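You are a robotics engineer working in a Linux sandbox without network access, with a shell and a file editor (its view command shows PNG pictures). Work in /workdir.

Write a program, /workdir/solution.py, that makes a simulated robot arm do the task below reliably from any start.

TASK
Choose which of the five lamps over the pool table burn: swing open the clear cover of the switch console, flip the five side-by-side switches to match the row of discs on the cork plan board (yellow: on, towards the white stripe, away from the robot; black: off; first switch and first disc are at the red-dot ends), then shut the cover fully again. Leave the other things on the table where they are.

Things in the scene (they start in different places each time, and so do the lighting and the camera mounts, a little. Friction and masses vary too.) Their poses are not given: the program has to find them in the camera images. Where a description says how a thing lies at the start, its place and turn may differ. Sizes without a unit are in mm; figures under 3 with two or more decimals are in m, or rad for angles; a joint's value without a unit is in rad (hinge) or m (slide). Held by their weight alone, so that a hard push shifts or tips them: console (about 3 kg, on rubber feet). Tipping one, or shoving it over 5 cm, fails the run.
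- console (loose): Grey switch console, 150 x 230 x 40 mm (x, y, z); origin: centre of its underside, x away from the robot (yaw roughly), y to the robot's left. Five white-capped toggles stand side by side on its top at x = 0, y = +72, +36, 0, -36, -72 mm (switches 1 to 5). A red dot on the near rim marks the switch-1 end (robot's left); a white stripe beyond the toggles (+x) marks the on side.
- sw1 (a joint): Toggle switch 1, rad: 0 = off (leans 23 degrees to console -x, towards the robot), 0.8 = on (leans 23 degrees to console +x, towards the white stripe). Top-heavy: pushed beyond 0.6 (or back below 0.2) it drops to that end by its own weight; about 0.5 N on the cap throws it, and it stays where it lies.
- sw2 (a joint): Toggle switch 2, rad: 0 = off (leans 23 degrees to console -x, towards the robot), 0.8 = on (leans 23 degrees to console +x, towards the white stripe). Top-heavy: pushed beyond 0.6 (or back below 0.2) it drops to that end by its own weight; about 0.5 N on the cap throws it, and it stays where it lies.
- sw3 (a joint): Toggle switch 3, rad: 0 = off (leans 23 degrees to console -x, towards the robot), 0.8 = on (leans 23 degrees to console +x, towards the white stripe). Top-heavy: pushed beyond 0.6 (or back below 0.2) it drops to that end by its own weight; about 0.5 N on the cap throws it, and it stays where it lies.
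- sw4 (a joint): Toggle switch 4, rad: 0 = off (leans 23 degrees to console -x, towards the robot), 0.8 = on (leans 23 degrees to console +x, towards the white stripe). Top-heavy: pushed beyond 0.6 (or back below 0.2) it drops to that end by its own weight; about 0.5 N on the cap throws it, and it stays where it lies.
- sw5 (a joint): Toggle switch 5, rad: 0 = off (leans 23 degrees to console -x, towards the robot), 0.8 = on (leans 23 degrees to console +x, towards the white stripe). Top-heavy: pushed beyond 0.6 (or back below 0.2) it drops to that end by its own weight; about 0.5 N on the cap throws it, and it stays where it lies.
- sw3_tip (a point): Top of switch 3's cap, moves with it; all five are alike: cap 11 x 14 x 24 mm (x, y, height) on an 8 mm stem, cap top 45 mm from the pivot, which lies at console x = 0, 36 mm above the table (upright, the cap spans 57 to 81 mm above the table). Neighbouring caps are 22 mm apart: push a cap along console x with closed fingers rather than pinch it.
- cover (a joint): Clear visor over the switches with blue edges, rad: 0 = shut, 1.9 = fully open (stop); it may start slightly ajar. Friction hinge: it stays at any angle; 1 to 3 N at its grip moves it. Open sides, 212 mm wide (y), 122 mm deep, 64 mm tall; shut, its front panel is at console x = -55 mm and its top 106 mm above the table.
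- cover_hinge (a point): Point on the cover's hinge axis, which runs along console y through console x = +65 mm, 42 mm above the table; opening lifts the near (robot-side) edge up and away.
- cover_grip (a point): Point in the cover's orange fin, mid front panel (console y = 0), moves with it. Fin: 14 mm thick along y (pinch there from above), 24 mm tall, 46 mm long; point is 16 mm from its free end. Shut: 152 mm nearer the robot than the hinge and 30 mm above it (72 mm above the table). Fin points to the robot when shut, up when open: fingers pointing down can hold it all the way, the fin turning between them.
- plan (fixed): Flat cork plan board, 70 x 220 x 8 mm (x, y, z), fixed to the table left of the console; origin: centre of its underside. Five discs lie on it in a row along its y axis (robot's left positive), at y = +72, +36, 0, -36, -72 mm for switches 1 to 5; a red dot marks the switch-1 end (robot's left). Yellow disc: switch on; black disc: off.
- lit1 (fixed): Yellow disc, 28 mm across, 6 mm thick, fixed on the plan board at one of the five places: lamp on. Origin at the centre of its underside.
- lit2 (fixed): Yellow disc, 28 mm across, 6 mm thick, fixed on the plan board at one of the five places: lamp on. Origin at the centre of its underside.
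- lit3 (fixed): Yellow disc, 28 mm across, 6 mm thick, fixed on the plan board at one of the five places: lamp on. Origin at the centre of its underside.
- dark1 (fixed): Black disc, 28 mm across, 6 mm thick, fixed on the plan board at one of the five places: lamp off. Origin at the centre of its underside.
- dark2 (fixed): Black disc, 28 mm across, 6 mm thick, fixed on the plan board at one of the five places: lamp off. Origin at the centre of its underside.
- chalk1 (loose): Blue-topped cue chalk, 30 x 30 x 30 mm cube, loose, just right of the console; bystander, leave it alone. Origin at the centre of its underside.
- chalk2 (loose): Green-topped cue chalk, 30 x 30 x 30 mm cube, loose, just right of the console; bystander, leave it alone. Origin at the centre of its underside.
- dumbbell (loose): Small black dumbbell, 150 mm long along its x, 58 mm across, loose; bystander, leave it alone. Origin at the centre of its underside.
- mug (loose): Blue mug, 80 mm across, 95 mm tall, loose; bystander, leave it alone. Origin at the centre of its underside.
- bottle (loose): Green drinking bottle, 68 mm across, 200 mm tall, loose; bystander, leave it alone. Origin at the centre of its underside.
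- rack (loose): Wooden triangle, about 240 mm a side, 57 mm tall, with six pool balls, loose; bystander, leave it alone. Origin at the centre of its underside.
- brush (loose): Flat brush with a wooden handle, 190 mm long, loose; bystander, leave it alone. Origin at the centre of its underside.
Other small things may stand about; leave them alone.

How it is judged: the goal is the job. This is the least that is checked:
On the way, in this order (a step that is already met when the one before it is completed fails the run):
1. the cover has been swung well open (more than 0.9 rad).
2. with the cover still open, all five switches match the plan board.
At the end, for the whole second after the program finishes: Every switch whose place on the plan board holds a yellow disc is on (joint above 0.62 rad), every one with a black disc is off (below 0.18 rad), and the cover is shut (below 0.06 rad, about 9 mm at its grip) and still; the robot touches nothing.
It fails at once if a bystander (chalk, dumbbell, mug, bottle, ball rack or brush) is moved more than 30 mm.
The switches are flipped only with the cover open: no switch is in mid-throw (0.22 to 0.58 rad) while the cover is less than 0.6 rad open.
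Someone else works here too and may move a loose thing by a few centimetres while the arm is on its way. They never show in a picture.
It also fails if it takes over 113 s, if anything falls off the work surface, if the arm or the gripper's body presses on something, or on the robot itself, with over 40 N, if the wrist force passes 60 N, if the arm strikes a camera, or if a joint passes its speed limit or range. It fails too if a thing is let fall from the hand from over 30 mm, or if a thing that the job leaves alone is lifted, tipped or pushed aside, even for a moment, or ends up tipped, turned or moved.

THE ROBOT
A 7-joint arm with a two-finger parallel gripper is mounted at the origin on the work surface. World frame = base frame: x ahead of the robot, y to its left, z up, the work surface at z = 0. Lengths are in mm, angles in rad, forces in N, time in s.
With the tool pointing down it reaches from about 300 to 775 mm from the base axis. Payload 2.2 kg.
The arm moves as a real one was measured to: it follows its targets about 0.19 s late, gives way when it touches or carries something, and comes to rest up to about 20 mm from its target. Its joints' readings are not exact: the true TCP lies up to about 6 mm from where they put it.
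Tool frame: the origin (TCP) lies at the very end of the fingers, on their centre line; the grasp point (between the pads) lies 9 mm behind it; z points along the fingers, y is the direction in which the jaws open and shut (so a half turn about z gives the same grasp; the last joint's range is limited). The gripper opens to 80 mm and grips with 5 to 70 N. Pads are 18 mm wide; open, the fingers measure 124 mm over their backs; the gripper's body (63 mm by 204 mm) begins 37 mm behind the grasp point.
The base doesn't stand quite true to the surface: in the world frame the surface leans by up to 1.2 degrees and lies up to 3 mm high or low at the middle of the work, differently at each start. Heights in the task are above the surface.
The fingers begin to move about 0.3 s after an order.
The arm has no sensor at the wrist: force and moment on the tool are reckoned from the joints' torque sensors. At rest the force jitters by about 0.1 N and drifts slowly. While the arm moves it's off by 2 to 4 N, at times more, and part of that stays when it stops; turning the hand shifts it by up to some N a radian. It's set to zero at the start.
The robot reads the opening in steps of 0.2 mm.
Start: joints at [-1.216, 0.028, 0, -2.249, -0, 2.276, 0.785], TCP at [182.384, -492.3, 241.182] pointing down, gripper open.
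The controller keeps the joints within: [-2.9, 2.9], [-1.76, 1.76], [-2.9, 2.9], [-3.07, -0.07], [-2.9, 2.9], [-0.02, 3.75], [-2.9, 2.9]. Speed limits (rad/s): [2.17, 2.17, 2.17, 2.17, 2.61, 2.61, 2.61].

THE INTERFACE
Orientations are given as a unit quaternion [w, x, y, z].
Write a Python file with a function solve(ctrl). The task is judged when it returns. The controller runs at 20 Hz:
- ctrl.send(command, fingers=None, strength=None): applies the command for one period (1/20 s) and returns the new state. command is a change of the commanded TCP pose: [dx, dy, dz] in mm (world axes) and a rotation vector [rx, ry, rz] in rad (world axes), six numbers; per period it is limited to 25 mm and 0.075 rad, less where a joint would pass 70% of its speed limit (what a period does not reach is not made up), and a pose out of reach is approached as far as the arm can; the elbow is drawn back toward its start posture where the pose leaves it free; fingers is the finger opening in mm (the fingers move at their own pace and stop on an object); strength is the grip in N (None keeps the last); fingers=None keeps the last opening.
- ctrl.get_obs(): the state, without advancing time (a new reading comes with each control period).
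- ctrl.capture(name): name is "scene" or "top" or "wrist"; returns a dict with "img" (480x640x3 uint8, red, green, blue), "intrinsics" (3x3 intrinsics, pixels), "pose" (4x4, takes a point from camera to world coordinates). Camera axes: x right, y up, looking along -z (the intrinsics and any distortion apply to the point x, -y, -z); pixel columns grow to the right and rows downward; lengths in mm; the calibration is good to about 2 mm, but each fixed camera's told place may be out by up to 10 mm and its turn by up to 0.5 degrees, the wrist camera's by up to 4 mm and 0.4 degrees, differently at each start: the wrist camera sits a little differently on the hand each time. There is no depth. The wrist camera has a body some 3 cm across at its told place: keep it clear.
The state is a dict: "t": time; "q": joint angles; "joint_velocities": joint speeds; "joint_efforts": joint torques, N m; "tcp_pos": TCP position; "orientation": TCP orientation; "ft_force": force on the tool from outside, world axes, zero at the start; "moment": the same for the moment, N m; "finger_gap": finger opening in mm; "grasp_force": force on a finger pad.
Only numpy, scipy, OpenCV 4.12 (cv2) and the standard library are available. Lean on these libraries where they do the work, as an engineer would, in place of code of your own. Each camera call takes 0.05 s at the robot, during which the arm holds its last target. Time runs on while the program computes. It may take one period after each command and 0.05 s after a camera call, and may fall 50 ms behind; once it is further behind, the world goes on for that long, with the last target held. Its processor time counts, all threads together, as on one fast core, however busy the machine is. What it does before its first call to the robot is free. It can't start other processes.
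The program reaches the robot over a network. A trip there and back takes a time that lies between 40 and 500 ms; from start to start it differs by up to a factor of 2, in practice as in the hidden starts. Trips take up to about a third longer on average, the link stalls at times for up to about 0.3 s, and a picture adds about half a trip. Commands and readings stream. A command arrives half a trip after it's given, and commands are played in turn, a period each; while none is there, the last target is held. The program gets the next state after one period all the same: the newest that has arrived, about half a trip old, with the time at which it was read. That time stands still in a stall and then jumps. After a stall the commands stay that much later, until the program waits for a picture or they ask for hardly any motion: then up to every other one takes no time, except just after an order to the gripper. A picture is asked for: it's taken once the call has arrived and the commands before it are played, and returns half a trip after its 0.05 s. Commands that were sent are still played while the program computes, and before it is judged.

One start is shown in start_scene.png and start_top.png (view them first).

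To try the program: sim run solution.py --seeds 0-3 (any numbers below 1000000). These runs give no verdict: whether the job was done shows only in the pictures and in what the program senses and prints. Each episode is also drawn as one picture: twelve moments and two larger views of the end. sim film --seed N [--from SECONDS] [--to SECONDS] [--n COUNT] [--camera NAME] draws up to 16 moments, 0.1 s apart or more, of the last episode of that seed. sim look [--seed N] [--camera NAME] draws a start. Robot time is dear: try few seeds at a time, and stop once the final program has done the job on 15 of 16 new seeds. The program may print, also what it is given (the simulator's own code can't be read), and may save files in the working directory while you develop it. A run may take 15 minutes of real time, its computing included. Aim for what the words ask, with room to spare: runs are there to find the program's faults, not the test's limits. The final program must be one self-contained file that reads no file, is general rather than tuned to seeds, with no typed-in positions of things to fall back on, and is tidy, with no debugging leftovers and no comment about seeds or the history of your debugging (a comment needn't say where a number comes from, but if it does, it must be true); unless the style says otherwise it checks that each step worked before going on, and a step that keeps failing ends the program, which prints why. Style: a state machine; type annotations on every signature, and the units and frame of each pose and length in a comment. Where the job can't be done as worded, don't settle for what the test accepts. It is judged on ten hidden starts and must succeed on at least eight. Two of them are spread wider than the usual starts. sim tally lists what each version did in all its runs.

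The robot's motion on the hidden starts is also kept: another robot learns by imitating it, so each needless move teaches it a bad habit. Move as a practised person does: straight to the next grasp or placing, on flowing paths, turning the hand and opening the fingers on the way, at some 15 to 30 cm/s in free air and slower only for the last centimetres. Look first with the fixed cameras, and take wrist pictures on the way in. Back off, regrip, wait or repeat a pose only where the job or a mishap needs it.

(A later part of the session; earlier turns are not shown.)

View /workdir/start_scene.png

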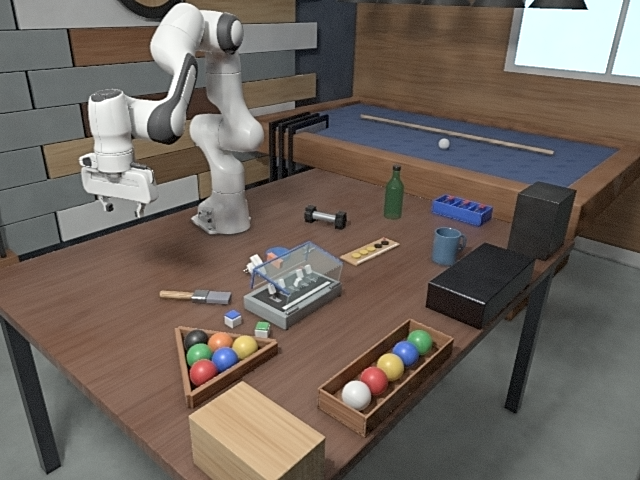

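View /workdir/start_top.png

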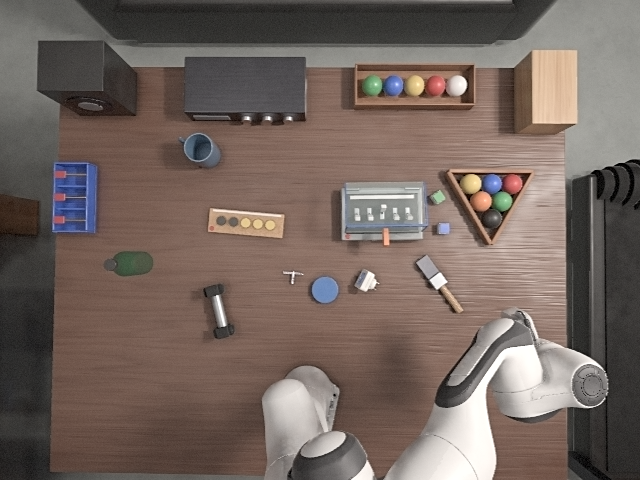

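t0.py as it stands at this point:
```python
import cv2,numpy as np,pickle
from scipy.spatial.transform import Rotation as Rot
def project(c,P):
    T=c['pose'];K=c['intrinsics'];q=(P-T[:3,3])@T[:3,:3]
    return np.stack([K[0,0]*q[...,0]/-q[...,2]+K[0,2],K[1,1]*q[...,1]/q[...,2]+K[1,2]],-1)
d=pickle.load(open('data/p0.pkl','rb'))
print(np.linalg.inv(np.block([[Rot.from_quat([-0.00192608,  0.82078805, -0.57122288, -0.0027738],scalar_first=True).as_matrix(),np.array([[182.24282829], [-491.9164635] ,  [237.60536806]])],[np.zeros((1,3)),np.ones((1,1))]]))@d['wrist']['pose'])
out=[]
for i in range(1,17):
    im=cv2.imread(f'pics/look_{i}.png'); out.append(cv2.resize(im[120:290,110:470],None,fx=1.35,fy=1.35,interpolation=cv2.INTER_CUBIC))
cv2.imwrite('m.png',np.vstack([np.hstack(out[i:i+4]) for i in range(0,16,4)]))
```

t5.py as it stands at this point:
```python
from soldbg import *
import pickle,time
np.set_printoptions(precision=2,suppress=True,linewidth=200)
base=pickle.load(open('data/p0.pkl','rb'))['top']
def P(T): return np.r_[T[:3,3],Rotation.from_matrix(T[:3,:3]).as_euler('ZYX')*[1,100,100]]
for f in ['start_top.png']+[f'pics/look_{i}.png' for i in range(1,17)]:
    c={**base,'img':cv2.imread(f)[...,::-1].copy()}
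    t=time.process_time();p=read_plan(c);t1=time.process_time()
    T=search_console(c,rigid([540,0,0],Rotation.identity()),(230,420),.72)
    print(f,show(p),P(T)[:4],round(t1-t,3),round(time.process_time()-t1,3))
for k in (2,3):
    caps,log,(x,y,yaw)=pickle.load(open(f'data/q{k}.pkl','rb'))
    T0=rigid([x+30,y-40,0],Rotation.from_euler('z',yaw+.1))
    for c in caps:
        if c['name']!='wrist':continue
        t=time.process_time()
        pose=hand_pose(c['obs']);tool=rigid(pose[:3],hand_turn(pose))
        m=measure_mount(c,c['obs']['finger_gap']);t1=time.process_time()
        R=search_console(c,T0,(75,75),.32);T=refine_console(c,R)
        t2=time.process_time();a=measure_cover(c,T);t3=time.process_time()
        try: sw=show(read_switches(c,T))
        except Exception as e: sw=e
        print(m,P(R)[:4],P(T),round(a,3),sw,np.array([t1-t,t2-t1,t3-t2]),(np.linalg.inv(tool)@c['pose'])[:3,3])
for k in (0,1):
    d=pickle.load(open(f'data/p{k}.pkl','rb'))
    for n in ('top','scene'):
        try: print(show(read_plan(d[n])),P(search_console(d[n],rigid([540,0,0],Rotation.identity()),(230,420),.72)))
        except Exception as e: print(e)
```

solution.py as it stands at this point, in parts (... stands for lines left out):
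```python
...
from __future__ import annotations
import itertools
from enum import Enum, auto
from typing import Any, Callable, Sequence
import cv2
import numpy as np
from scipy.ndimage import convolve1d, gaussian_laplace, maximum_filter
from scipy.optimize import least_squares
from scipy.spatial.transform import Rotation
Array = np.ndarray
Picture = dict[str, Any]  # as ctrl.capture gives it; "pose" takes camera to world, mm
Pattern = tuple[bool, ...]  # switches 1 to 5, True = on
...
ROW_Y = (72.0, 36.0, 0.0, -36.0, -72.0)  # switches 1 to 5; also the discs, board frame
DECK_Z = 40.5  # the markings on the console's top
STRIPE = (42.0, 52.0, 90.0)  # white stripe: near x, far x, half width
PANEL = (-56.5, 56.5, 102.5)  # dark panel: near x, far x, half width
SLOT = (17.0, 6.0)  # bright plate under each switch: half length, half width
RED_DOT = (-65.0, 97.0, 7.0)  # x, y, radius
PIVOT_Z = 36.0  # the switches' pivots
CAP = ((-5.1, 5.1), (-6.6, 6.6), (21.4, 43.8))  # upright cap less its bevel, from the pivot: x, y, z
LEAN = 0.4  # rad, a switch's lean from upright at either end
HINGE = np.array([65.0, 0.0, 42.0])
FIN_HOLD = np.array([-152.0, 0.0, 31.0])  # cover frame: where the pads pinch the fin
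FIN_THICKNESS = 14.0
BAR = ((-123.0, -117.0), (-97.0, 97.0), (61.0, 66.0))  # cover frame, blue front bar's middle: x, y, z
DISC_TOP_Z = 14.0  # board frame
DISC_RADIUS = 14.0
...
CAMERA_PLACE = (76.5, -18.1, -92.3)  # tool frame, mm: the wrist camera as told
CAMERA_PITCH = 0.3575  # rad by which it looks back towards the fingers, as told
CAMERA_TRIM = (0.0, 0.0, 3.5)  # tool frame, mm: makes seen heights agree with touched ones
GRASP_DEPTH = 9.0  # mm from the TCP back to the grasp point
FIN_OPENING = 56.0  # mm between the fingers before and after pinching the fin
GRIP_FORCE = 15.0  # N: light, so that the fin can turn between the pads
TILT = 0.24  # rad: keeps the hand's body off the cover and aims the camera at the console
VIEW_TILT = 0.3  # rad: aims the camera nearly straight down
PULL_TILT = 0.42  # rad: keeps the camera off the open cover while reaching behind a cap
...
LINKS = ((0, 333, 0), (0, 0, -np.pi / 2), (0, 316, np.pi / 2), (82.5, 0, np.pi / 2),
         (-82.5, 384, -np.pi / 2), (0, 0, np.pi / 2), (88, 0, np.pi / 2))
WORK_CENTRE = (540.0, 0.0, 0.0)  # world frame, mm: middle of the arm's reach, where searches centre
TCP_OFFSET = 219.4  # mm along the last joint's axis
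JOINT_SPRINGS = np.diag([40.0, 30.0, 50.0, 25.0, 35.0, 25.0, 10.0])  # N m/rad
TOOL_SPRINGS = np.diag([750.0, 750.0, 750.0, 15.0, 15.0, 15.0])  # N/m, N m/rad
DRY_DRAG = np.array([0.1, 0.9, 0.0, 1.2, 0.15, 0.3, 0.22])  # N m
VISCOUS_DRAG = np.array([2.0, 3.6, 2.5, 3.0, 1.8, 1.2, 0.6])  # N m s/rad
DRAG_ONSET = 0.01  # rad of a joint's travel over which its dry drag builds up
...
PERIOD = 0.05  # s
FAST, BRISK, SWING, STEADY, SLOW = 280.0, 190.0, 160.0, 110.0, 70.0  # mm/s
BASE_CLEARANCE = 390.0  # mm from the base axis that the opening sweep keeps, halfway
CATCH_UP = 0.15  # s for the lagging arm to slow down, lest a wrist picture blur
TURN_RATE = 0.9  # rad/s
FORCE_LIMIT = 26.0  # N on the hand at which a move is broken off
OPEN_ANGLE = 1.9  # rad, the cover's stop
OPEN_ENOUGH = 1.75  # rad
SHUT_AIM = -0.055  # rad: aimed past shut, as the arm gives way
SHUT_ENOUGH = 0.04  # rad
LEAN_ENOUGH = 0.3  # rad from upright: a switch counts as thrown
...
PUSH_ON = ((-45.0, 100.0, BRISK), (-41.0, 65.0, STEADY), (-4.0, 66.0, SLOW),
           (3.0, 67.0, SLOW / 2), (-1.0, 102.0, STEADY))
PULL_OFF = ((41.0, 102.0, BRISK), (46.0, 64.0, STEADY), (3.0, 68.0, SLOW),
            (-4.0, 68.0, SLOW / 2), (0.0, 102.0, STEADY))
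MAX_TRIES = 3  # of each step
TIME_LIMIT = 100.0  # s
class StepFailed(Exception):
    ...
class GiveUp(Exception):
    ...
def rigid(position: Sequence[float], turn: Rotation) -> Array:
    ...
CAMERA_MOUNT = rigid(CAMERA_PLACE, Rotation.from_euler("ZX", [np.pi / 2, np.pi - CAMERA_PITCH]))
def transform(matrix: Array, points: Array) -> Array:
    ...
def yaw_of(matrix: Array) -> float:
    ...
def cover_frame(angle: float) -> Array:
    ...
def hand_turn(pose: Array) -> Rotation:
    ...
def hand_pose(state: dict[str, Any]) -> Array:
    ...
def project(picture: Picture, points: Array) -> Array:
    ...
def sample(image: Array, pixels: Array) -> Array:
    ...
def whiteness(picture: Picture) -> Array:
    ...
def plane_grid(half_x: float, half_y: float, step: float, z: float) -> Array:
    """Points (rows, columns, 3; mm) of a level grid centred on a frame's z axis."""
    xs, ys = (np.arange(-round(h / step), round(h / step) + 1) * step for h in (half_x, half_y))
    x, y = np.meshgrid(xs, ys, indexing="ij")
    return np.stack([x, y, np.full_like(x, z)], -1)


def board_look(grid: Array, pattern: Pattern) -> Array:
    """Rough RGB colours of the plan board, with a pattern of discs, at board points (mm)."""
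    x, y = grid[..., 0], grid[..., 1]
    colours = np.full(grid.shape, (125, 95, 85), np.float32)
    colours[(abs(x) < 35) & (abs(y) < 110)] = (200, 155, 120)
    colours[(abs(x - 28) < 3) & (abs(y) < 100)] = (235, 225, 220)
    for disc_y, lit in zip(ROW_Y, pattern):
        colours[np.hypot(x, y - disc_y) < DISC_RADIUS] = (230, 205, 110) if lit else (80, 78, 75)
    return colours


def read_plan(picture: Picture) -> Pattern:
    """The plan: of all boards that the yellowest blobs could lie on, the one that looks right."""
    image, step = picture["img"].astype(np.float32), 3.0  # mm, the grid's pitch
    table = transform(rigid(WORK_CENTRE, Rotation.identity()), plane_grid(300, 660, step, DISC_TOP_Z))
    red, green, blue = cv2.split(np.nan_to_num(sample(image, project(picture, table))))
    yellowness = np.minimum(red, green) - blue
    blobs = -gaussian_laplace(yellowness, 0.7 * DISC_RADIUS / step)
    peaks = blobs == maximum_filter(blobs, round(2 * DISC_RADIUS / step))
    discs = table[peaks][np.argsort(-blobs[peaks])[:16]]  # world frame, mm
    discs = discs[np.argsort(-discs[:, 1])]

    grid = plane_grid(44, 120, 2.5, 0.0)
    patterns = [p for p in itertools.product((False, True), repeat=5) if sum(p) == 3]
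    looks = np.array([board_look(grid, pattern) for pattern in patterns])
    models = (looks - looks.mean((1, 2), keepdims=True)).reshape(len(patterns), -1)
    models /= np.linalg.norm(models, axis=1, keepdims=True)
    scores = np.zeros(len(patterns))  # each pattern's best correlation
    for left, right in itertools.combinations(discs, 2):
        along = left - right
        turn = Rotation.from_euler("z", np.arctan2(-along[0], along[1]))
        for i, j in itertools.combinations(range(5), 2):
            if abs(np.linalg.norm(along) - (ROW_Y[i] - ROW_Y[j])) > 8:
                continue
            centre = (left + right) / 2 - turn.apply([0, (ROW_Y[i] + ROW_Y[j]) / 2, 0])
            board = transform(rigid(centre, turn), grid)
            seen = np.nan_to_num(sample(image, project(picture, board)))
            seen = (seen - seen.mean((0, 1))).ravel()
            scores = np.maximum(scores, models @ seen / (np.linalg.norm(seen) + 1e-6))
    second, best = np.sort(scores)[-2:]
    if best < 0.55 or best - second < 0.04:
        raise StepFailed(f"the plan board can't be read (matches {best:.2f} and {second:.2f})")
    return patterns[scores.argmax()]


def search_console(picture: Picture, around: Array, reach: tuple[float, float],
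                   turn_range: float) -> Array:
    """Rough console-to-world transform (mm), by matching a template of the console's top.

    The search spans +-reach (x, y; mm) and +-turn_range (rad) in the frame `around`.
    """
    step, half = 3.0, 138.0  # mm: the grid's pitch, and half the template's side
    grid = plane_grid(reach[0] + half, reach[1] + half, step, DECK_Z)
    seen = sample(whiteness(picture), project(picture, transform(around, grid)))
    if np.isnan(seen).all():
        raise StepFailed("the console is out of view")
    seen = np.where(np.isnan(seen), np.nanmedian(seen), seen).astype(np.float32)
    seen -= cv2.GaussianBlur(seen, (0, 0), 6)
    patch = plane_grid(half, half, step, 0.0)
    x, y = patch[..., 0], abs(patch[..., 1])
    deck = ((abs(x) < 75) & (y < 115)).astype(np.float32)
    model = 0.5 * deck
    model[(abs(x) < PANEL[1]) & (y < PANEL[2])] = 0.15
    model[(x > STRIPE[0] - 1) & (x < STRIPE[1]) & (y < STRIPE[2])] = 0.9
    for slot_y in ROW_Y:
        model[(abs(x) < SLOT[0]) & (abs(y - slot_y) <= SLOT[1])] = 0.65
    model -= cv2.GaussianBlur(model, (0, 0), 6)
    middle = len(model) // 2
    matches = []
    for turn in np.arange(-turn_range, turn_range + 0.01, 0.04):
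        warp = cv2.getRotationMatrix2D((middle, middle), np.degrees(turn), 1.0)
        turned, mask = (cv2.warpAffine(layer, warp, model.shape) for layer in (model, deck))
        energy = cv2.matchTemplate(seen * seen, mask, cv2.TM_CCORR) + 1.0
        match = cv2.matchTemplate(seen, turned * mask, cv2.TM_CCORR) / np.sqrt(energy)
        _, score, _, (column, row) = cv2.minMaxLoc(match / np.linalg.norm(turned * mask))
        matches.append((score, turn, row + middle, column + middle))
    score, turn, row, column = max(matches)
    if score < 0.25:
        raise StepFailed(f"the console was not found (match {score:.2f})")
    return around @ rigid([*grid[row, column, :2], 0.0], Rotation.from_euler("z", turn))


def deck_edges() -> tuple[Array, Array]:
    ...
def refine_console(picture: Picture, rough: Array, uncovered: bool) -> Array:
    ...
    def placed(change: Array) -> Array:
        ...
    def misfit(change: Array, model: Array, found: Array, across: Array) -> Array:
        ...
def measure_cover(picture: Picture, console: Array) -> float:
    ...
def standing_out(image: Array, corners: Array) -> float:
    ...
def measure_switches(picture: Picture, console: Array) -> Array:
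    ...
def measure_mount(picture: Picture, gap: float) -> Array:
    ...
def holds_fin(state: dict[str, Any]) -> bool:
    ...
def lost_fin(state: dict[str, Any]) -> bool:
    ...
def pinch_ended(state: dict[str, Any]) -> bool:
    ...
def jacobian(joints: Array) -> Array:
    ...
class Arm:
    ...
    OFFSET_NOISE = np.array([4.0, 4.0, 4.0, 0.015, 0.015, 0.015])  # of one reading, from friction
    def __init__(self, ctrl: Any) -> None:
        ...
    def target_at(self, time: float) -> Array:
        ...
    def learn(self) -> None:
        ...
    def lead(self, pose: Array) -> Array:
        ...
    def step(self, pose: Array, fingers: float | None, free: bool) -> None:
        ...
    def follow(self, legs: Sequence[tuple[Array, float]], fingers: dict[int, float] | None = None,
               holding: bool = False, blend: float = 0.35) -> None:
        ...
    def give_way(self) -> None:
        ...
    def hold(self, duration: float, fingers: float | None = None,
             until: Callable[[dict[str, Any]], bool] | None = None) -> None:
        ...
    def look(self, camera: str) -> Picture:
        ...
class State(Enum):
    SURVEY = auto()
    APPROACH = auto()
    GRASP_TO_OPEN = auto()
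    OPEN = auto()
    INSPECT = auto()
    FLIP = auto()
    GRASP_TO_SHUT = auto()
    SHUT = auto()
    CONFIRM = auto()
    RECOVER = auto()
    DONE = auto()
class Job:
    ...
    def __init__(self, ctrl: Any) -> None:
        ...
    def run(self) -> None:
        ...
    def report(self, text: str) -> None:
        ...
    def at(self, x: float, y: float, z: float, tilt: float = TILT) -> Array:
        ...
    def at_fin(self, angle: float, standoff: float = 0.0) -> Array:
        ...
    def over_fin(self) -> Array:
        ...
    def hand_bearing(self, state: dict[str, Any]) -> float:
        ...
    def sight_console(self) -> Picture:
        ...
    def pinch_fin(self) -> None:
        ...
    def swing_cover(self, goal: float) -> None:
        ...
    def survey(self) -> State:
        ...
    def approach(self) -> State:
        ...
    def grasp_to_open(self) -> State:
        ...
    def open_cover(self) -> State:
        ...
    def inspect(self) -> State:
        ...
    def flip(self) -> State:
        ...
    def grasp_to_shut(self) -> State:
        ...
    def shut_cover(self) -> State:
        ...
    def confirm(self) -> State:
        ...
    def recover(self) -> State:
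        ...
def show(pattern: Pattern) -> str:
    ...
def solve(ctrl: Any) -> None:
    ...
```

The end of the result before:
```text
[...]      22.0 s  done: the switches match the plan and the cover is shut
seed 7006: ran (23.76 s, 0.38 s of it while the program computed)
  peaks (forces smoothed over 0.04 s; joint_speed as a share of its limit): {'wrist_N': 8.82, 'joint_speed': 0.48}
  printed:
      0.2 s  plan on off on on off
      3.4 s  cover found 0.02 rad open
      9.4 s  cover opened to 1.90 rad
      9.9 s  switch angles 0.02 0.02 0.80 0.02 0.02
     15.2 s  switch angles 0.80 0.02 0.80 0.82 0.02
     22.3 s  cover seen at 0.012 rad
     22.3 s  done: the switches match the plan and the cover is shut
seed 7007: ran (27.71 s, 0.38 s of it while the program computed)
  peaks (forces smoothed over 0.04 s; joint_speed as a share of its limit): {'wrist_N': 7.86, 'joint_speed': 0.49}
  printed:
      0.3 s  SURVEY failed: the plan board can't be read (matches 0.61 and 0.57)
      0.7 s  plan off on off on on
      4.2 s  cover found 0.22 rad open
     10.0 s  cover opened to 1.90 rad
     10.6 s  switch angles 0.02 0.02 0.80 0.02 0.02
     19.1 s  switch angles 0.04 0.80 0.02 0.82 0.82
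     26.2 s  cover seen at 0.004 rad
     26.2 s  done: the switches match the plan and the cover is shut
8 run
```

```bash
cd /workdir; f=$(sim look --seed 7007 --camera top | sed 's/picture: //'); cp $f t7007.png; python3 -c "
import cv2
cv2.imwrite('m.png',cv2.resize(cv2.imread('t7007.png')[120:300,100:460],None,fx=4,fy=4,interpolation=cv2.INTER_CUBIC))"
```

View /workdir/m.png

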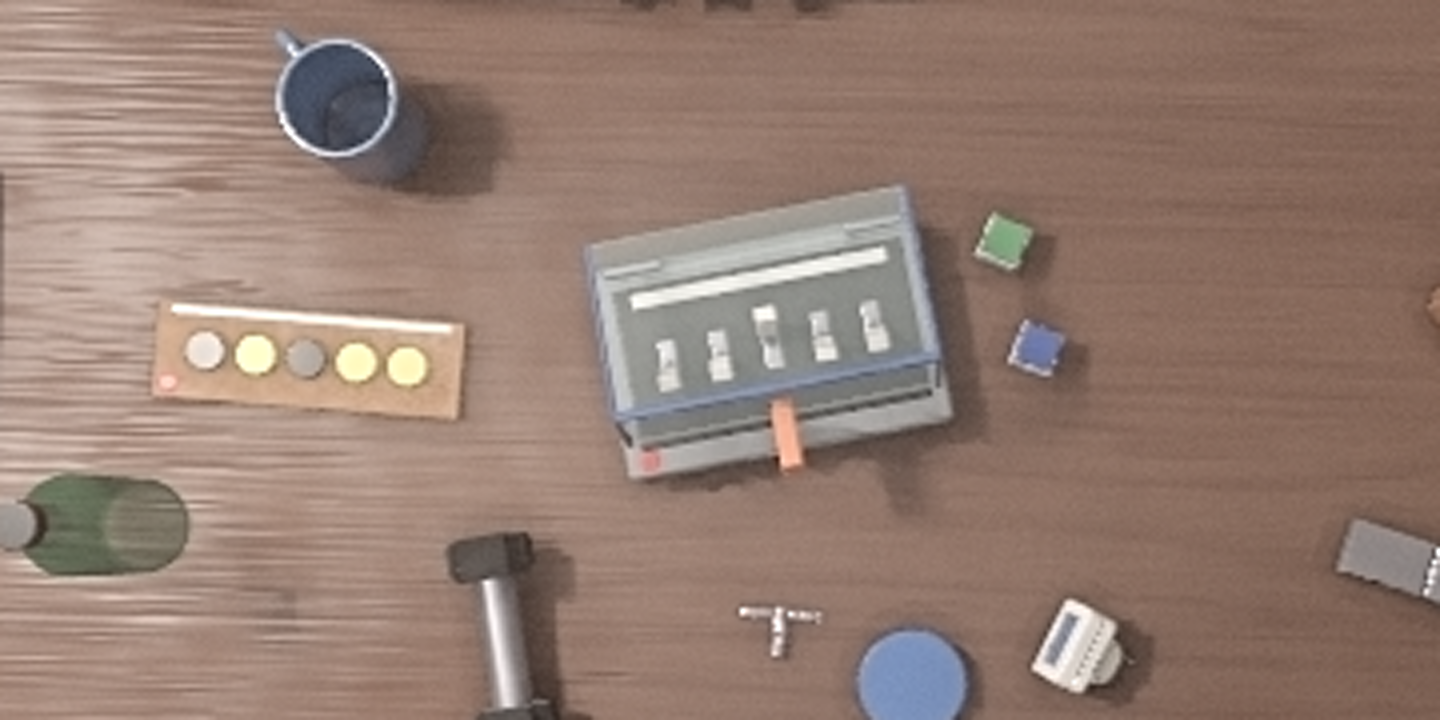

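```bash
cd /workdir; mkdir -p tops; for s in $(seq 200 299); do f=$(sim look --seed $s --camera top | sed 's/picture: //'); mv $f tops/$s.png; done; cp t7007.png tops/7007.png; cp solution.py old.py; python3 - <<'E'
s=open('solution.py').read()
def rep(a,b):
    global s
    assert a in s,a
    s=s.replace(a,b)
rep('''def board_look(''','''def tints(colours: Array) -> Array:
    """Yellowness, redness and a little lightness of RGB colours: white glare changes them least."""
    return colours.astype(np.float32) @ np.float32([[0, 1, 0.05], [1, -1, 0.05], [-1, 0, 0.05]])


def board_look(''')
rep('''    image, step = picture["img"].astype(np.float32), 3.0''','''    image, step = tints(picture["img"]), 3.0''')
rep('''    red, green, blue = cv2.split(np.nan_to_num(sample(image, project(picture, table))))
    yellowness = np.minimum(red, green) - blue
''','''    yellowness, redness, _ = cv2.split(np.nan_to_num(sample(image, project(picture, table))))
    yellowness += np.minimum(redness, 0.0)  # green things are not yellow
''')
rep("looks = np.array([board_look(grid, pattern) for pattern in patterns])","looks = tints(np.array([board_look(grid, pattern) for pattern in patterns]))")
open('solution.py','w').write(s)
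E
cat > t10.py <<'E'
import sys,glob,pickle,numpy as np,cv2,types
from scipy.spatial.transform import Rotation
def mod(f):
    S=types.ModuleType(f);sys.modules[f]=S;S.I={};exec(open(f).read().replace("    if best < 0.55","    I['p']=(best,second,patterns[scores.argmax()])\n    if best < 0.55").replace("    if score < 0.25:","    I['m']=score\n    if score < 0.25:"),S.__dict__);return S
A,B=mod('old.py'),mod('solution.py')
base=pickle.load(open('data/p0.pkl','rb'))['top'];R=[]
pics=[(f,{**base,'img':cv2.imread(f)[...,::-1].copy()}) for f in sorted(glob.glob('tops/*.png'))]
pics+=[(f'scene{k}',pickle.load(open(f'data/p{k}.pkl','rb'))['scene']) for k in (0,1)]
T=[]
for f,c in pics:
    for S in (A,B):
        try:S.read_plan(c)
        except S.StepFailed:pass
    C=B.search_console(c,B.rigid(B.WORK_CENTRE,Rotation.identity()),(230,420),.72);T.append([*C[:2,3],B.yaw_of(C),B.I['m']])
    a,b=A.I['p'],B.I['p'];R.append((b[0]-b[1],f,b[0],a[0],a[0]-a[1],a[2]==b[2],B.show(b[2])))
R.sort()
for r in R[:6]+[r for r in R if not r[5] or 'scene' in r[1] or r[4]<.08]:print(r)
print('min best',min(r[2] for r in R),'console',np.min(T,0),np.max(T,0))
w=sorted([r for r in R if 'tops' in r[1]],key=lambda r:r[4])[:6]+[r for r in R if 'tops' in r[1]][:6];o=[]
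for r in w:
    im=cv2.resize(cv2.imread(r[1])[165:265,90:330],None,fx=2,fy=2);cv2.putText(im,r[6],(5,190),0,.7,(0,255,255),2);o.append(im)
cv2.imwrite('m.png',np.vstack([np.hstack(o[i:i+3]) for i in range(0,12,3)]))
E
python3 t10.py
```

View /workdir/m.png

```text
(np.float64(0.04772534966468811), 'tops/278.png', np.float64(0.2262386828660965), np.float64(0.21643374860286713), np.float64(0.01453465223312378), False, 'off off on on on')
(np.float64(0.04784339666366577), 'scene1', np.float64(0.6169393062591553), np.float64(0.6460058689117432), np.float64(0.11764627695083618), True, 'on off on off on')
(np.float64(0.06046190857887268), 'scene0', np.float64(0.5586272478103638), np.float64(0.5676460266113281), np.float64(0.03964012861251831), True, 'on on off off on')
(np.float64(0.07481181621551514), 'tops/263.png', np.float64(0.7685108184814453), np.float64(0.7668576836585999), np.float64(0.13518863916397095), True, 'off on off on on')
(np.float64(0.07974636554718018), 'tops/289.png', np.float64(0.742508590221405), np.float64(0.6875729560852051), np.float64(0.04573523998260498), True, 'off on off on on')
(np.float64(0.08066058158874512), 'tops/200.png', np.float64(0.7950387001037598), np.float64(0.8475303053855896), np.float64(0.16571050882339478), True, 'off on off on on')
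(np.float64(0.04772534966468811), 'tops/278.png', np.float64(0.2262386828660965), np.float64(0.21643374860286713), np.float64(0.01453465223312378), False, 'off off on on on')
(np.float64(0.04784339666366577), 'scene1', np.float64(0.6169393062591553), np.float64(0.6460058689117432), np.float64(0.11764627695083618), True, 'on off on off on')
(np.float64(0.06046190857887268), 'scene0', np.float64(0.5586272478103638), np.float64(0.5676460266113281), np.float64(0.03964012861251831), True, 'on on off off on')
(np.float64(0.07974636554718018), 'tops/289.png', np.float64(0.742508590221405), np.float64(0.6875729560852051), np.float64(0.04573523998260498), True, 'off on off on on')
(np.float64(0.09513199329376221), 'tops/7007.png', np.float64(0.7662537693977356), np.float64(0.6324723958969116), np.float64(0.04687994718551636), True, 'off on off on on')
(np.float64(0.10389965772628784), 'tops/241.png', np.float64(0.7683496475219727), np.float64(0.6723257303237915), np.float64(0.03948432207107544), True, 'off on on off on')
(np.float64(0.12623006105422974), 'tops/212.png', np.float64(0.821958601474762), np.float64(0.7848364114761353), np.float64(0.06767994165420532), True, 'off on off on on')
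min best 0.2262386828660965 console [ 4.05000000e+02 -2.70000000e+02 -2.80000000e-01  5.67816496e-01] [6.54000000e+02 1.29000000e+02 3.20000000e-01 8.53050768e-01]
```

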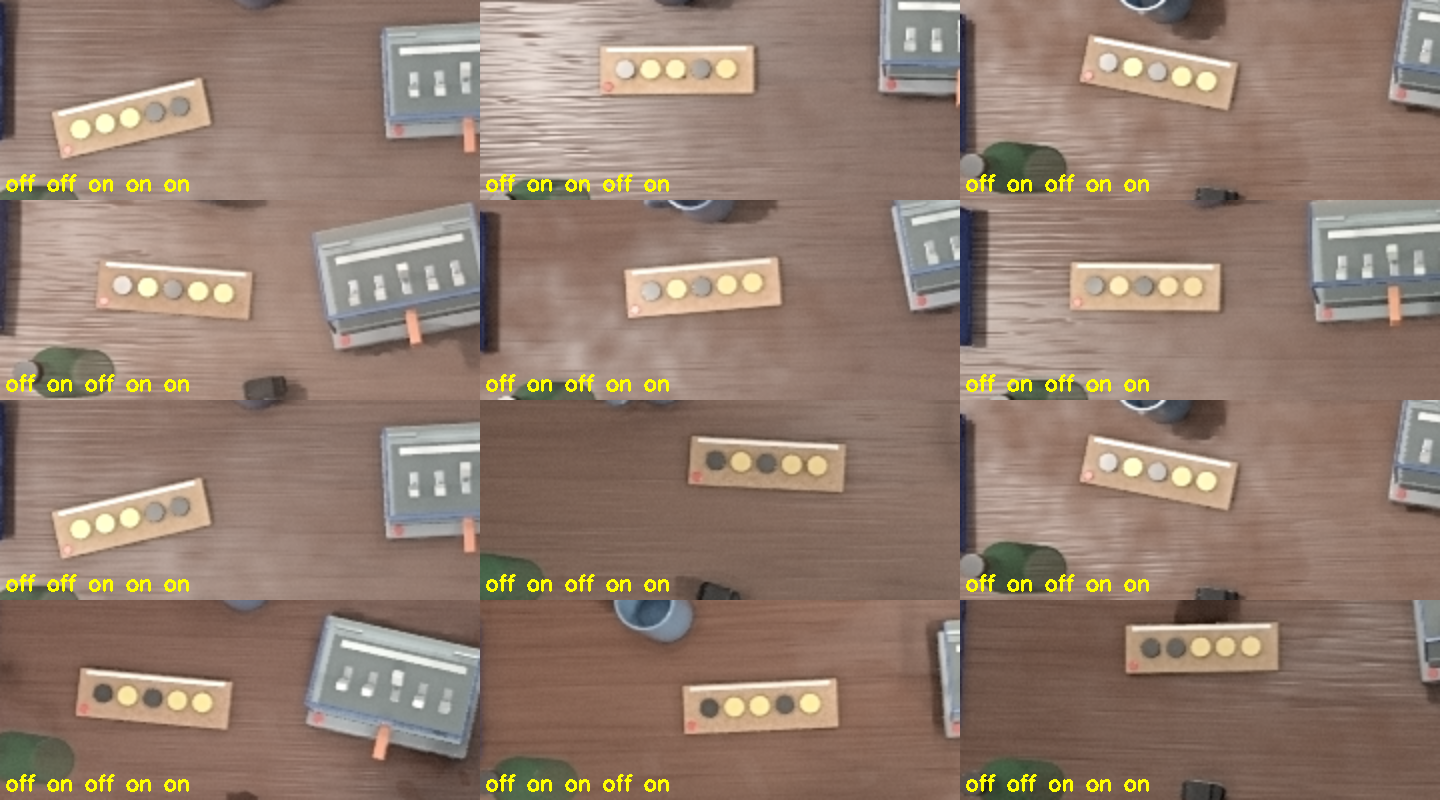

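```bash
cd /workdir; sed -i 's/    yellowness += np.minimum(redness, 0.0)  # green things are not yellow/    yellowness -= abs(redness)  # neither cork nor green things are yellow/; s/\[:16\]\]/[:20]]/' solution.py
cat >> t10.py <<'E'
T=np.array(T[:-2]);n=[f for f,_ in pics]
print('near',[(n[i],T[i,:3].round(2).tolist()) for i in np.argsort(np.hypot(T[:,0],T[:,1]))[:4]]);print('far',[(n[i],T[i,:3].round(2).tolist()) for i in np.argsort(-np.hypot(T[:,0],T[:,1]))[:2]])
E
for w in 0.05 0.15 0.1; do sed -i -E "s/\[\[0, 1, [0-9.]+\], \[1, -1, [0-9.]+\], \[-1, 0, [0-9.]+\]\]/[[0, 1, $w], [1, -1, $w], [-1, 0, $w]]/" solution.py; echo w $w; python3 t10.py | sed -E 's/np.float64\(([-0-9.]{5})[0-9]*\)/\1/g'; done
```

```text
w 0.05
(0.077, 'scene1', 0.606, 0.646, 0.117, True, 'on off on off on')
(0.081, 'tops/289.png', 0.753, 0.687, 0.045, True, 'off on off on on')
(0.085, 'tops/204.png', 0.805, 0.865, 0.180, True, 'off off on on on')
(0.086, 'tops/201.png', 0.814, 0.843, 0.179, True, 'off on on off on')
(0.086, 'tops/214.png', 0.819, 0.840, 0.151, True, 'off on on on off')
(0.087, 'tops/219.png', 0.816, 0.849, 0.149, True, 'on on on off off')
(0.077, 'scene1', 0.606, 0.646, 0.117, True, 'on off on off on')
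(0.081, 'tops/289.png', 0.753, 0.687, 0.045, True, 'off on off on on')
(0.095, 'tops/7007.png', 0.766, 0.632, 0.046, True, 'off on off on on')
(0.100, 'tops/278.png', 0.753, 0.216, 0.014, True, 'on on on off off')
(0.114, 'tops/241.png', 0.793, 0.672, 0.039, True, 'off on on off on')
(0.121, 'tops/212.png', 0.821, 0.784, 0.067, True, 'off on off on on')
(0.121, 'scene0', 0.562, 0.567, 0.039, True, 'on on off off on')
min best 0.5626610517501831 console [ 4.05000000e+02 -2.70000000e+02 -2.80000000e-01  5.67816496e-01] [6.54000000e+02 1.29000000e+02 3.20000000e-01 8.53050768e-01]
near [('tops/262.png', [486.0, -9.0, 0.2]), ('tops/265.png', [405.0, -270.0, 0.12]), ('tops/281.png', [492.0, 9.0, -0.04]), ('tops/257.png', [501.0, -48.0, 0.24])]
far [('tops/282.png', [645.0, -150.0, 0.12]), ('tops/292.png', [654.0, -96.0, 0.2])]
w 0.15
(0.076, 'scene0', 0.445, 0.567, 0.039, True, 'on on off off on')
(0.085, 'tops/289.png', 0.694, 0.687, 0.045, True, 'off on off on on')
(0.089, 'tops/7007.png', 0.707, 0.632, 0.046, True, 'off on off on on')
(0.103, 'tops/219.png', 0.797, 0.849, 0.149, True, 'on on on off off')
(0.104, 'tops/214.png', 0.787, 0.840, 0.151, True, 'off on on on off')
(0.105, 'tops/278.png', 0.749, 0.216, 0.014, True, 'on on on off off')
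(0.076, 'scene0', 0.445, 0.567, 0.039, True, 'on on off off on')
(0.085, 'tops/289.png', 0.694, 0.687, 0.045, True, 'off on off on on')
(0.089, 'tops/7007.png', 0.707, 0.632, 0.046, True, 'off on off on on')
(0.105, 'tops/278.png', 0.749, 0.216, 0.014, True, 'on on on off off')
(0.123, 'tops/241.png', 0.750, 0.672, 0.039, True, 'off on on off on')
(0.127, 'scene1', 0.546, 0.646, 0.117, True, 'on off on off on')
(0.139, 'tops/212.png', 0.779, 0.784, 0.067, True, 'off on off on on')
min best 0.44573497772216797 console [ 4.05000000e+02 -2.70000000e+02 -2.80000000e-01  5.67816496e-01] [6.54000000e+02 1.29000000e+02 3.20000000e-01 8.53050768e-01]
near [('tops/262.png', [486.0, -9.0, 0.2]), ('tops/265.png', [405.0, -270.0, 0.12]), ('tops/281.png', [492.0, 9.0, -0.04]), ('tops/257.png', [501.0, -48.0, 0.24])]
far [('tops/282.png', [645.0, -150.0, 0.12]), ('tops/292.png', [654.0, -96.0, 0.2])]
w 0.1
(0.082, 'tops/289.png', 0.717, 0.687, 0.045, True, 'off on off on on')
(0.091, 'tops/219.png', 0.798, 0.849, 0.149, True, 'on on on off off')
(0.092, 'tops/7007.png', 0.736, 0.632, 0.046, True, 'off on off on on')
(0.093, 'tops/214.png', 0.794, 0.840, 0.151, True, 'off on on on off')
(0.094, 'tops/269.png', 0.766, 0.846, 0.158, True, 'on off on on off')
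(0.096, 'tops/204.png', 0.769, 0.865, 0.180, True, 'off off on on on')
(0.082, 'tops/289.png', 0.717, 0.687, 0.045, True, 'off on off on on')
(0.092, 'tops/7007.png', 0.736, 0.632, 0.046, True, 'off on off on on')
(0.101, 'tops/278.png', 0.747, 0.216, 0.014, True, 'on on on off off')
(0.102, 'scene1', 0.575, 0.646, 0.117, True, 'on off on off on')
(0.107, 'scene0', 0.502, 0.567, 0.039, True, 'on on off off on')
(0.119, 'tops/241.png', 0.771, 0.672, 0.039, True, 'off on on off on')
(0.129, 'tops/212.png', 0.796, 0.784, 0.067, True, 'off on off on on')
min best 0.5021465420722961 console [ 4.05000000e+02 -2.70000000e+02 -2.80000000e-01  5.67816496e-01] [6.54000000e+02 1.29000000e+02 3.20000000e-01 8.53050768e-01]
near [('tops/262.png', [486.0, -9.0, 0.2]), ('tops/265.png', [405.0, -270.0, 0.12]), ('tops/281.png', [492.0, 9.0, -0.04]), ('tops/257.png', [501.0, -48.0, 0.24])]
far [('tops/282.png', [645.0, -150.0, 0.12]), ('tops/292.png', [654.0, -96.0, 0.2])]
```

```bash
cd /workdir; sed -i -E "s/\[\[0, 1, [0-9.]+\], \[1, -1, [0-9.]+\], \[-1, 0, [0-9.]+\]\]/[[0, 1, 0.05], [1, -1, 0.05], [-1, 0, 0.05]]/; s/if best < 0.55 or/if best < 0.5 or/" solution.py; md5sum solution.py; for s in 262 265 292; do sim run solution.py --seeds $s | grep -v -E "drawn|printed|1 run"; done
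```

```text
1aa3994bdf995f7c868ba89ba2287d07  solution.py
seed 262: ran (26.11 s, 0.33 s of it while the program computed)
  peaks (forces smoothed over 0.04 s; joint_speed as a share of its limit): {'wrist_N': 16.58, 'joint_speed': 0.51}
      0.2 s  plan off on off on on
      3.4 s  cover found 0.20 rad open
      9.0 s  cover opened to 1.90 rad
      9.5 s  switch angles 0.00 0.00 0.80 0.00 0.00
     17.9 s  switch angles 0.00 0.80 0.00 0.80 0.78
     24.8 s  cover seen at 0.012 rad
     24.8 s  done: the switches match the plan and the cover is shut
seed 265: ran (26.47 s, 0.33 s of it while the program computed)
  peaks (forces smoothed over 0.04 s; joint_speed as a share of its limit): {'wrist_N': 11.63, 'joint_speed': 0.66}
      0.2 s  plan off on off on on
      3.1 s  cover found 0.19 rad open
      9.0 s  cover opened to 1.90 rad
      9.7 s  switch angles 0.00 0.02 0.80 0.02 0.02
     18.3 s  switch angles 0.00 0.80 0.02 0.80 0.80
     25.1 s  cover seen at 0.004 rad
     25.1 s  done: the switches match the plan and the cover is shut
seed 292: ran (23.61 s, 0.4 s of it while the program computed)
  peaks (forces smoothed over 0.04 s; joint_speed as a share of its limit): {'wrist_N': 10.15, 'joint_speed': 0.51}
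      0.2 s  plan on off on on off
      3.6 s  cover found 0.09 rad open
      9.4 s  cover opened to 1.90 rad
     10.0 s  switch angles 0.00 0.02 0.80 0.02 0.02
     15.4 s  switch angles 0.80 0.02 0.80 0.80 0.02
     22.2 s  cover seen at 0.004 rad
     22.2 s  done: the switches match the plan and the cover is shut
```

```bash
cd /workdir; (sim run solution.py --seeds 9000-9007; sim run solution.py --seeds 9008-9015) > final.log; grep -E "^seed .*ran|peaks|failed|Stopped|plan o|seen at|done" final.log | sed 's/(forces.*limit)//' | paste - - - - - | sed 's/  */ /g; s/the switches match.*//' ; grep -c done: final.log; grep -E "failed|Stopped" final.log; grep -c "switch angles" final.log; python3 - <<'E'
import cv2,glob,numpy as np
o=[];d=[]
for s in list(range(9000,9016))+[262,265,292,292]:
    im=cv2.imread(sorted(glob.glob(f'pics/film_*_{s}.png'))[-1])
    t=np.hstack([cv2.resize(im[675:1035,60:600],(330,220),interpolation=cv2.INTER_AREA),im[780:1000,690:1130]])
    cv2.putText(t,str(s),(5,210),0,.7,(0,255,255),2);o.append(t)
for k in (0,1): cv2.imwrite(f'e{k}.png',np.vstack([np.hstack(o[i:i+2]) for i in range(10*k,10*k+10,2)]))
E
sim tally solution.py | tail -12; md5sum solution.py
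```

View /workdir/e0.png

View /workdir/e1.png

```text
seed 9000: ran (23.37 s, 0.4 s of it while the program computed)	 peaks : {'wrist_N': 11.16, 'joint_speed': 0.5}	 0.2 s plan on off on on off	 21.9 s cover seen at 0.016 rad	 21.9 s done: 
seed 9001: ran (27.28 s, 0.39 s of it while the program computed)	 peaks : {'wrist_N': 10.51, 'joint_speed': 0.46}	 0.3 s plan on off off on on	 25.8 s cover seen at 0.008 rad	 25.8 s done: 
seed 9002: ran (24.1 s, 0.39 s of it while the program computed)	 peaks : {'wrist_N': 10.03, 'joint_speed': 0.59}	 0.3 s plan on off on off on	 22.6 s cover seen at 0.012 rad	 22.6 s done: 
seed 9003: ran (23.97 s, 0.39 s of it while the program computed)	 peaks : {'wrist_N': 9.03, 'joint_speed': 0.62}	 0.2 s plan on off on off on	 22.5 s cover seen at 0.000 rad	 22.5 s done: 
seed 9004: ran (23.97 s, 0.38 s of it while the program computed)	 peaks : {'wrist_N': 8.07, 'joint_speed': 0.37}	 0.3 s plan on off on off on	 22.5 s cover seen at 0.000 rad	 22.5 s done: 
seed 9005: ran (26.76 s, 0.38 s of it while the program computed)	 peaks : {'wrist_N': 10.53, 'joint_speed': 0.59}	 0.2 s plan on off off on on	 25.3 s cover seen at 0.004 rad	 25.3 s done: 
seed 9006: ran (25.83 s, 0.38 s of it while the program computed)	 peaks : {'wrist_N': 7.93, 'joint_speed': 0.58}	 0.2 s plan off on off on on	 24.4 s cover seen at 0.004 rad	 24.4 s done: 
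seed 9007: ran (23.53 s, 0.39 s of it while the program computed)	 peaks : {'wrist_N': 13.59, 'joint_speed': 0.49}	 0.2 s plan off on on on off	 22.1 s cover seen at 0.004 rad	 22.1 s done: 
seed 9008: ran (26.89 s, 0.34 s of it while the program computed)	 peaks : {'wrist_N': 10.98, 'joint_speed': 0.61}	 0.2 s plan on on off on off	 25.5 s cover seen at 0.012 rad	 25.5 s done: 
seed 9009: ran (23.25 s, 0.4 s of it while the program computed)	 peaks : {'wrist_N': 11.63, 'joint_speed': 0.5}	 0.3 s plan off on on on off	 21.8 s cover seen at 0.012 rad	 21.8 s done: 
seed 9010: ran (22.52 s, 0.38 s of it while the program computed)	 peaks : {'wrist_N': 10.43, 'joint_speed': 0.39}	 0.2 s plan off on on off on	 21.1 s cover seen at 0.008 rad	 21.1 s done: 
seed 9011: ran (26.42 s, 0.39 s of it while the program computed)	 peaks : {'wrist_N': 11.12, 'joint_speed': 0.38}	 0.2 s plan on off off on on	 25.0 s cover seen at 0.012 rad	 25.0 s done: 
seed 9012: ran (27.52 s, 0.38 s of it while the program computed)	 peaks : {'wrist_N': 9.08, 'joint_speed': 0.49}	 0.2 s plan on on off off on	 26.1 s cover seen at 0.016 rad	 26.1 s done: 
seed 9013: ran (23.14 s, 0.38 s of it while the program computed)	 peaks : {'wrist_N': 10.66, 'joint_speed': 0.51}	 0.2 s plan on off on on off	 21.7 s cover seen at 0.000 rad	 21.7 s done: 
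seed 9014: ran (25.92 s, 0.38 s of it while the program computed)	 peaks : {'wrist_N': 10.14, 'joint_speed': 0.49}	 0.2 s plan off on off on on	 24.5 s cover seen at 0.008 rad	 24.5 s done: 
seed 9015: ran (27.35 s, 0.4 s of it while the program computed)	 peaks : {'wrist_N': 9.06, 'joint_speed': 0.46}	 0.3 s plan on on off off on	 25.9 s cover seen at 0.008 rad	 25.9 s done: 
16
32
version 6, dev.py: 4 runs, on seeds 7-10; peak wrist force 11 N, highest fall 0 mm, largest shift of a thing to be left alone 0 mm
version 7, devA.py: 1 runs, on seeds 11; peak wrist force 7 N, highest fall 0 mm, largest shift of a thing to be left alone 0 mm
version 8, devB.py: 1 runs, on seeds 12; peak wrist force 22 N, highest fall 0 mm, largest shift of a thing to be left alone 0 mm
version 9, devC.py: 1 runs, on seeds 9; peak wrist force 4 N, highest fall 0 mm, largest shift of a thing to be left alone 0 mm
version 10, devA.py: 1 runs, on seeds 11; peak wrist force 26 N, highest fall 0 mm, largest shift of a thing to be left alone 0 mm
version 11, devA.py: 1 runs, on seeds 11; peak wrist force 12 N, highest fall 0 mm, largest shift of a thing to be left alone 0 mm
version 12, solution.py: 16 runs, on seeds 100-115; peak wrist force 12 N, highest fall 0 mm, largest shift of a thing to be left alone 0 mm
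version 13, devA.py: 1 runs, on seeds 109; peak wrist force 1 N, highest fall 0 mm, largest shift of a thing to be left alone 0 mm
version 14, solution.py: 9 runs, on seeds 109,5000-5007; peak wrist force 14 N, highest fall 0 mm, largest shift of a thing to be left alone 0 mm
version 15, devA.py: 2 runs, on seeds 5003,5005; peak wrist force 8 N, highest fall 0 mm, largest shift of a thing to be left alone 0 mm
version 16, solution.py: 8 runs, on seeds 7000-7007; peak wrist force 12 N, highest fall 0 mm, largest shift of a thing to be left alone 0 mm
version 17, solution.py as it stands: 19 runs, on seeds 262,265,292,9000-9015; peak wrist force 17 N, highest fall 0 mm, largest shift of a thing to be left alone 0 mm
1aa3994bdf995f7c868ba89ba2287d07  solution.py
```

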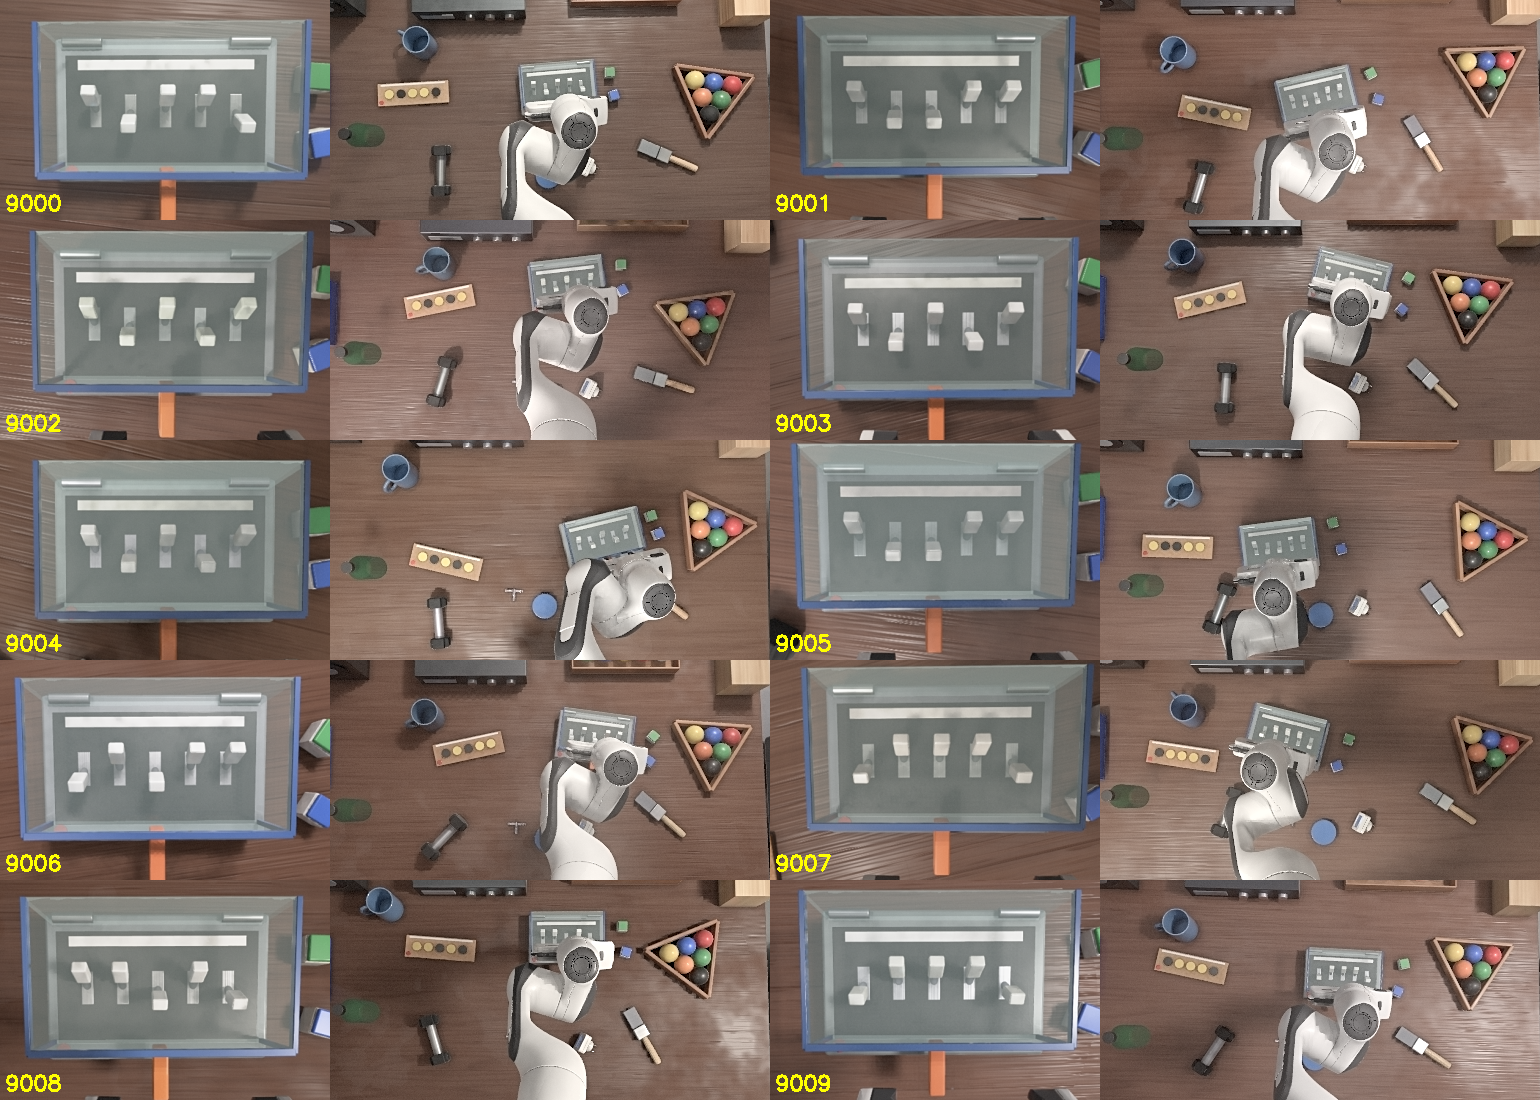

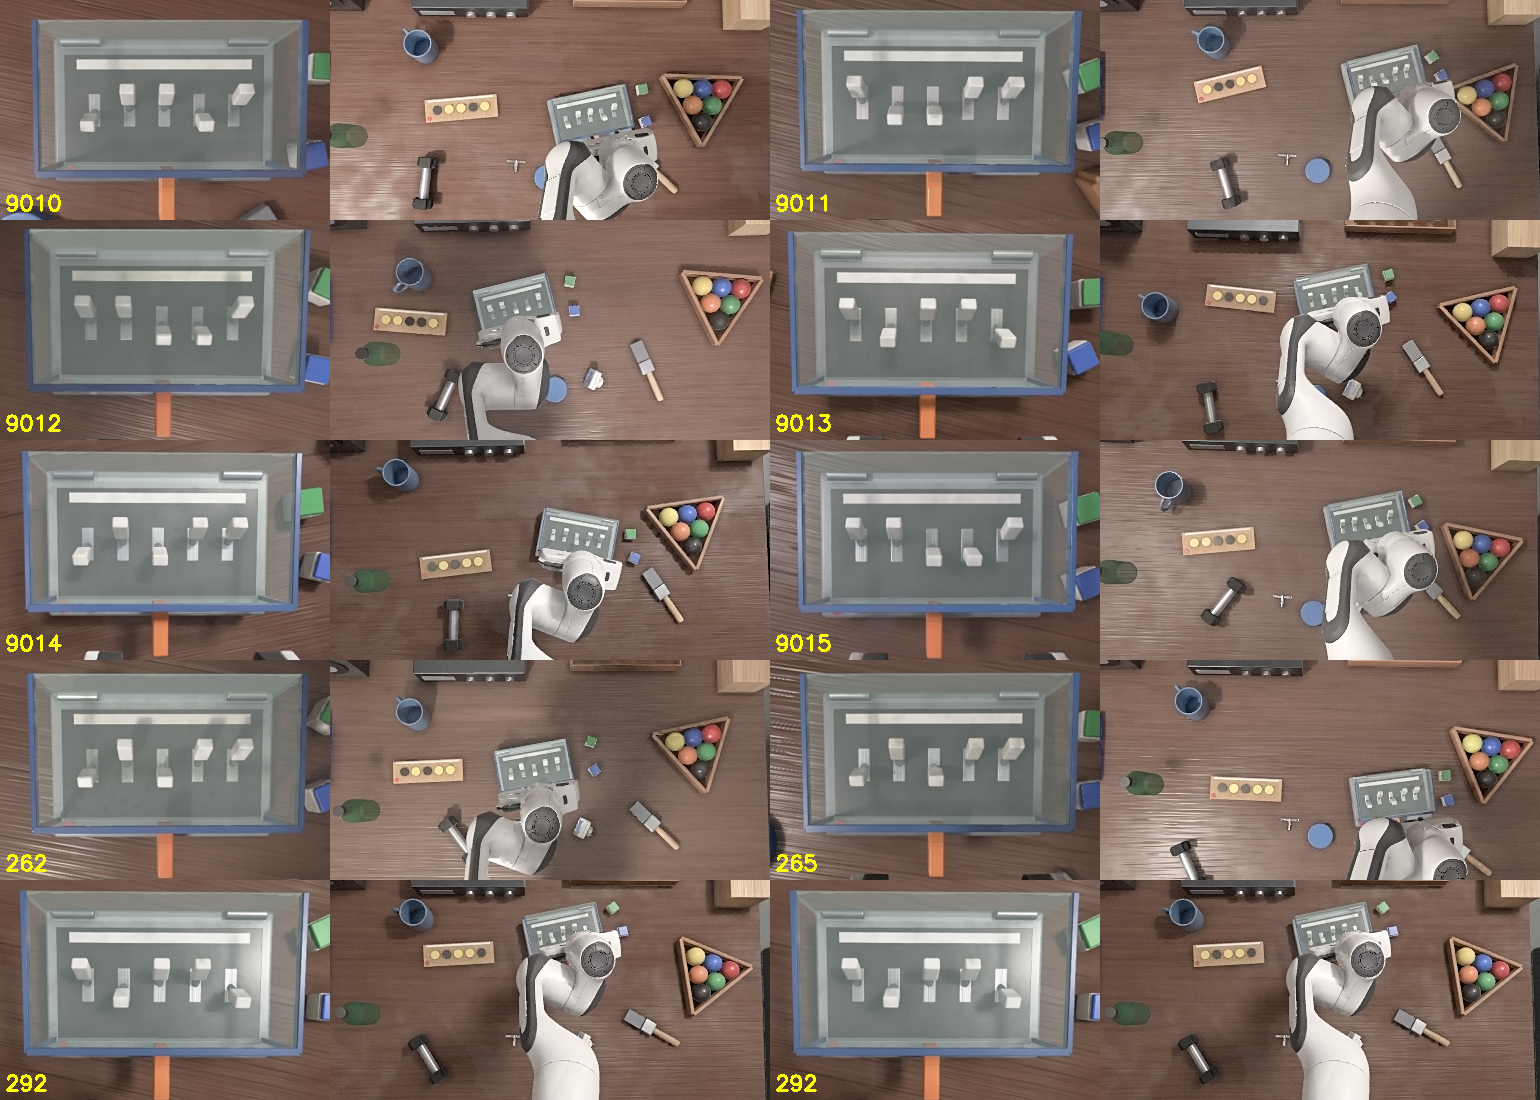

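```bash
cd /workdir; python3 - <<'E'
import ast,re
s=open('solution.py').read();t=ast.parse(s)
print('unannotated',[n.name for n in ast.walk(t) if isinstance(n,ast.FunctionDef) and (n.returns is None or any(a.annotation is None and a.arg!='self' for a in n.args.args))],'lambdas',sum(isinstance(n,ast.Lambda) for n in ast.walk(t)))
names=[n.name for n in ast.walk(t) if isinstance(n,ast.FunctionDef)]+re.findall(r'^([A-Z_]+) =',s,re.M)+[a.name for n in ast.walk(t) if isinstance(n,ast.ImportFrom) for a in n.names]
print('unused',[n for n in names if len(re.findall(r'\b'+n+r'\b',s))<2],re.findall(r'seed|open\(|pickle|debug',s))
E
sim tally | head -6
```

```text
unannotated [] lambdas 0
unused ['annotations'] ['open(']
versions 1-5: 12 runs
version 6, dev.py: 4 runs, on seeds 7-10; peak wrist force 11 N, highest fall 0 mm, largest shift of a thing to be left alone 0 mm
version 7, devA.py: 1 runs, on seeds 11; peak wrist force 7 N, highest fall 0 mm, largest shift of a thing to be left alone 0 mm
version 8, devB.py: 1 runs, on seeds 12; peak wrist force 22 N, highest fall 0 mm, largest shift of a thing to be left alone 0 mm
version 9, devC.py: 1 runs, on seeds 9; peak wrist force 4 N, highest fall 0 mm, largest shift of a thing to be left alone 0 mm
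version 10, devA.py: 1 runs, on seeds 11; peak wrist force 26 N, highest fall 0 mm, largest shift of a thing to be left alone 0 mm
```

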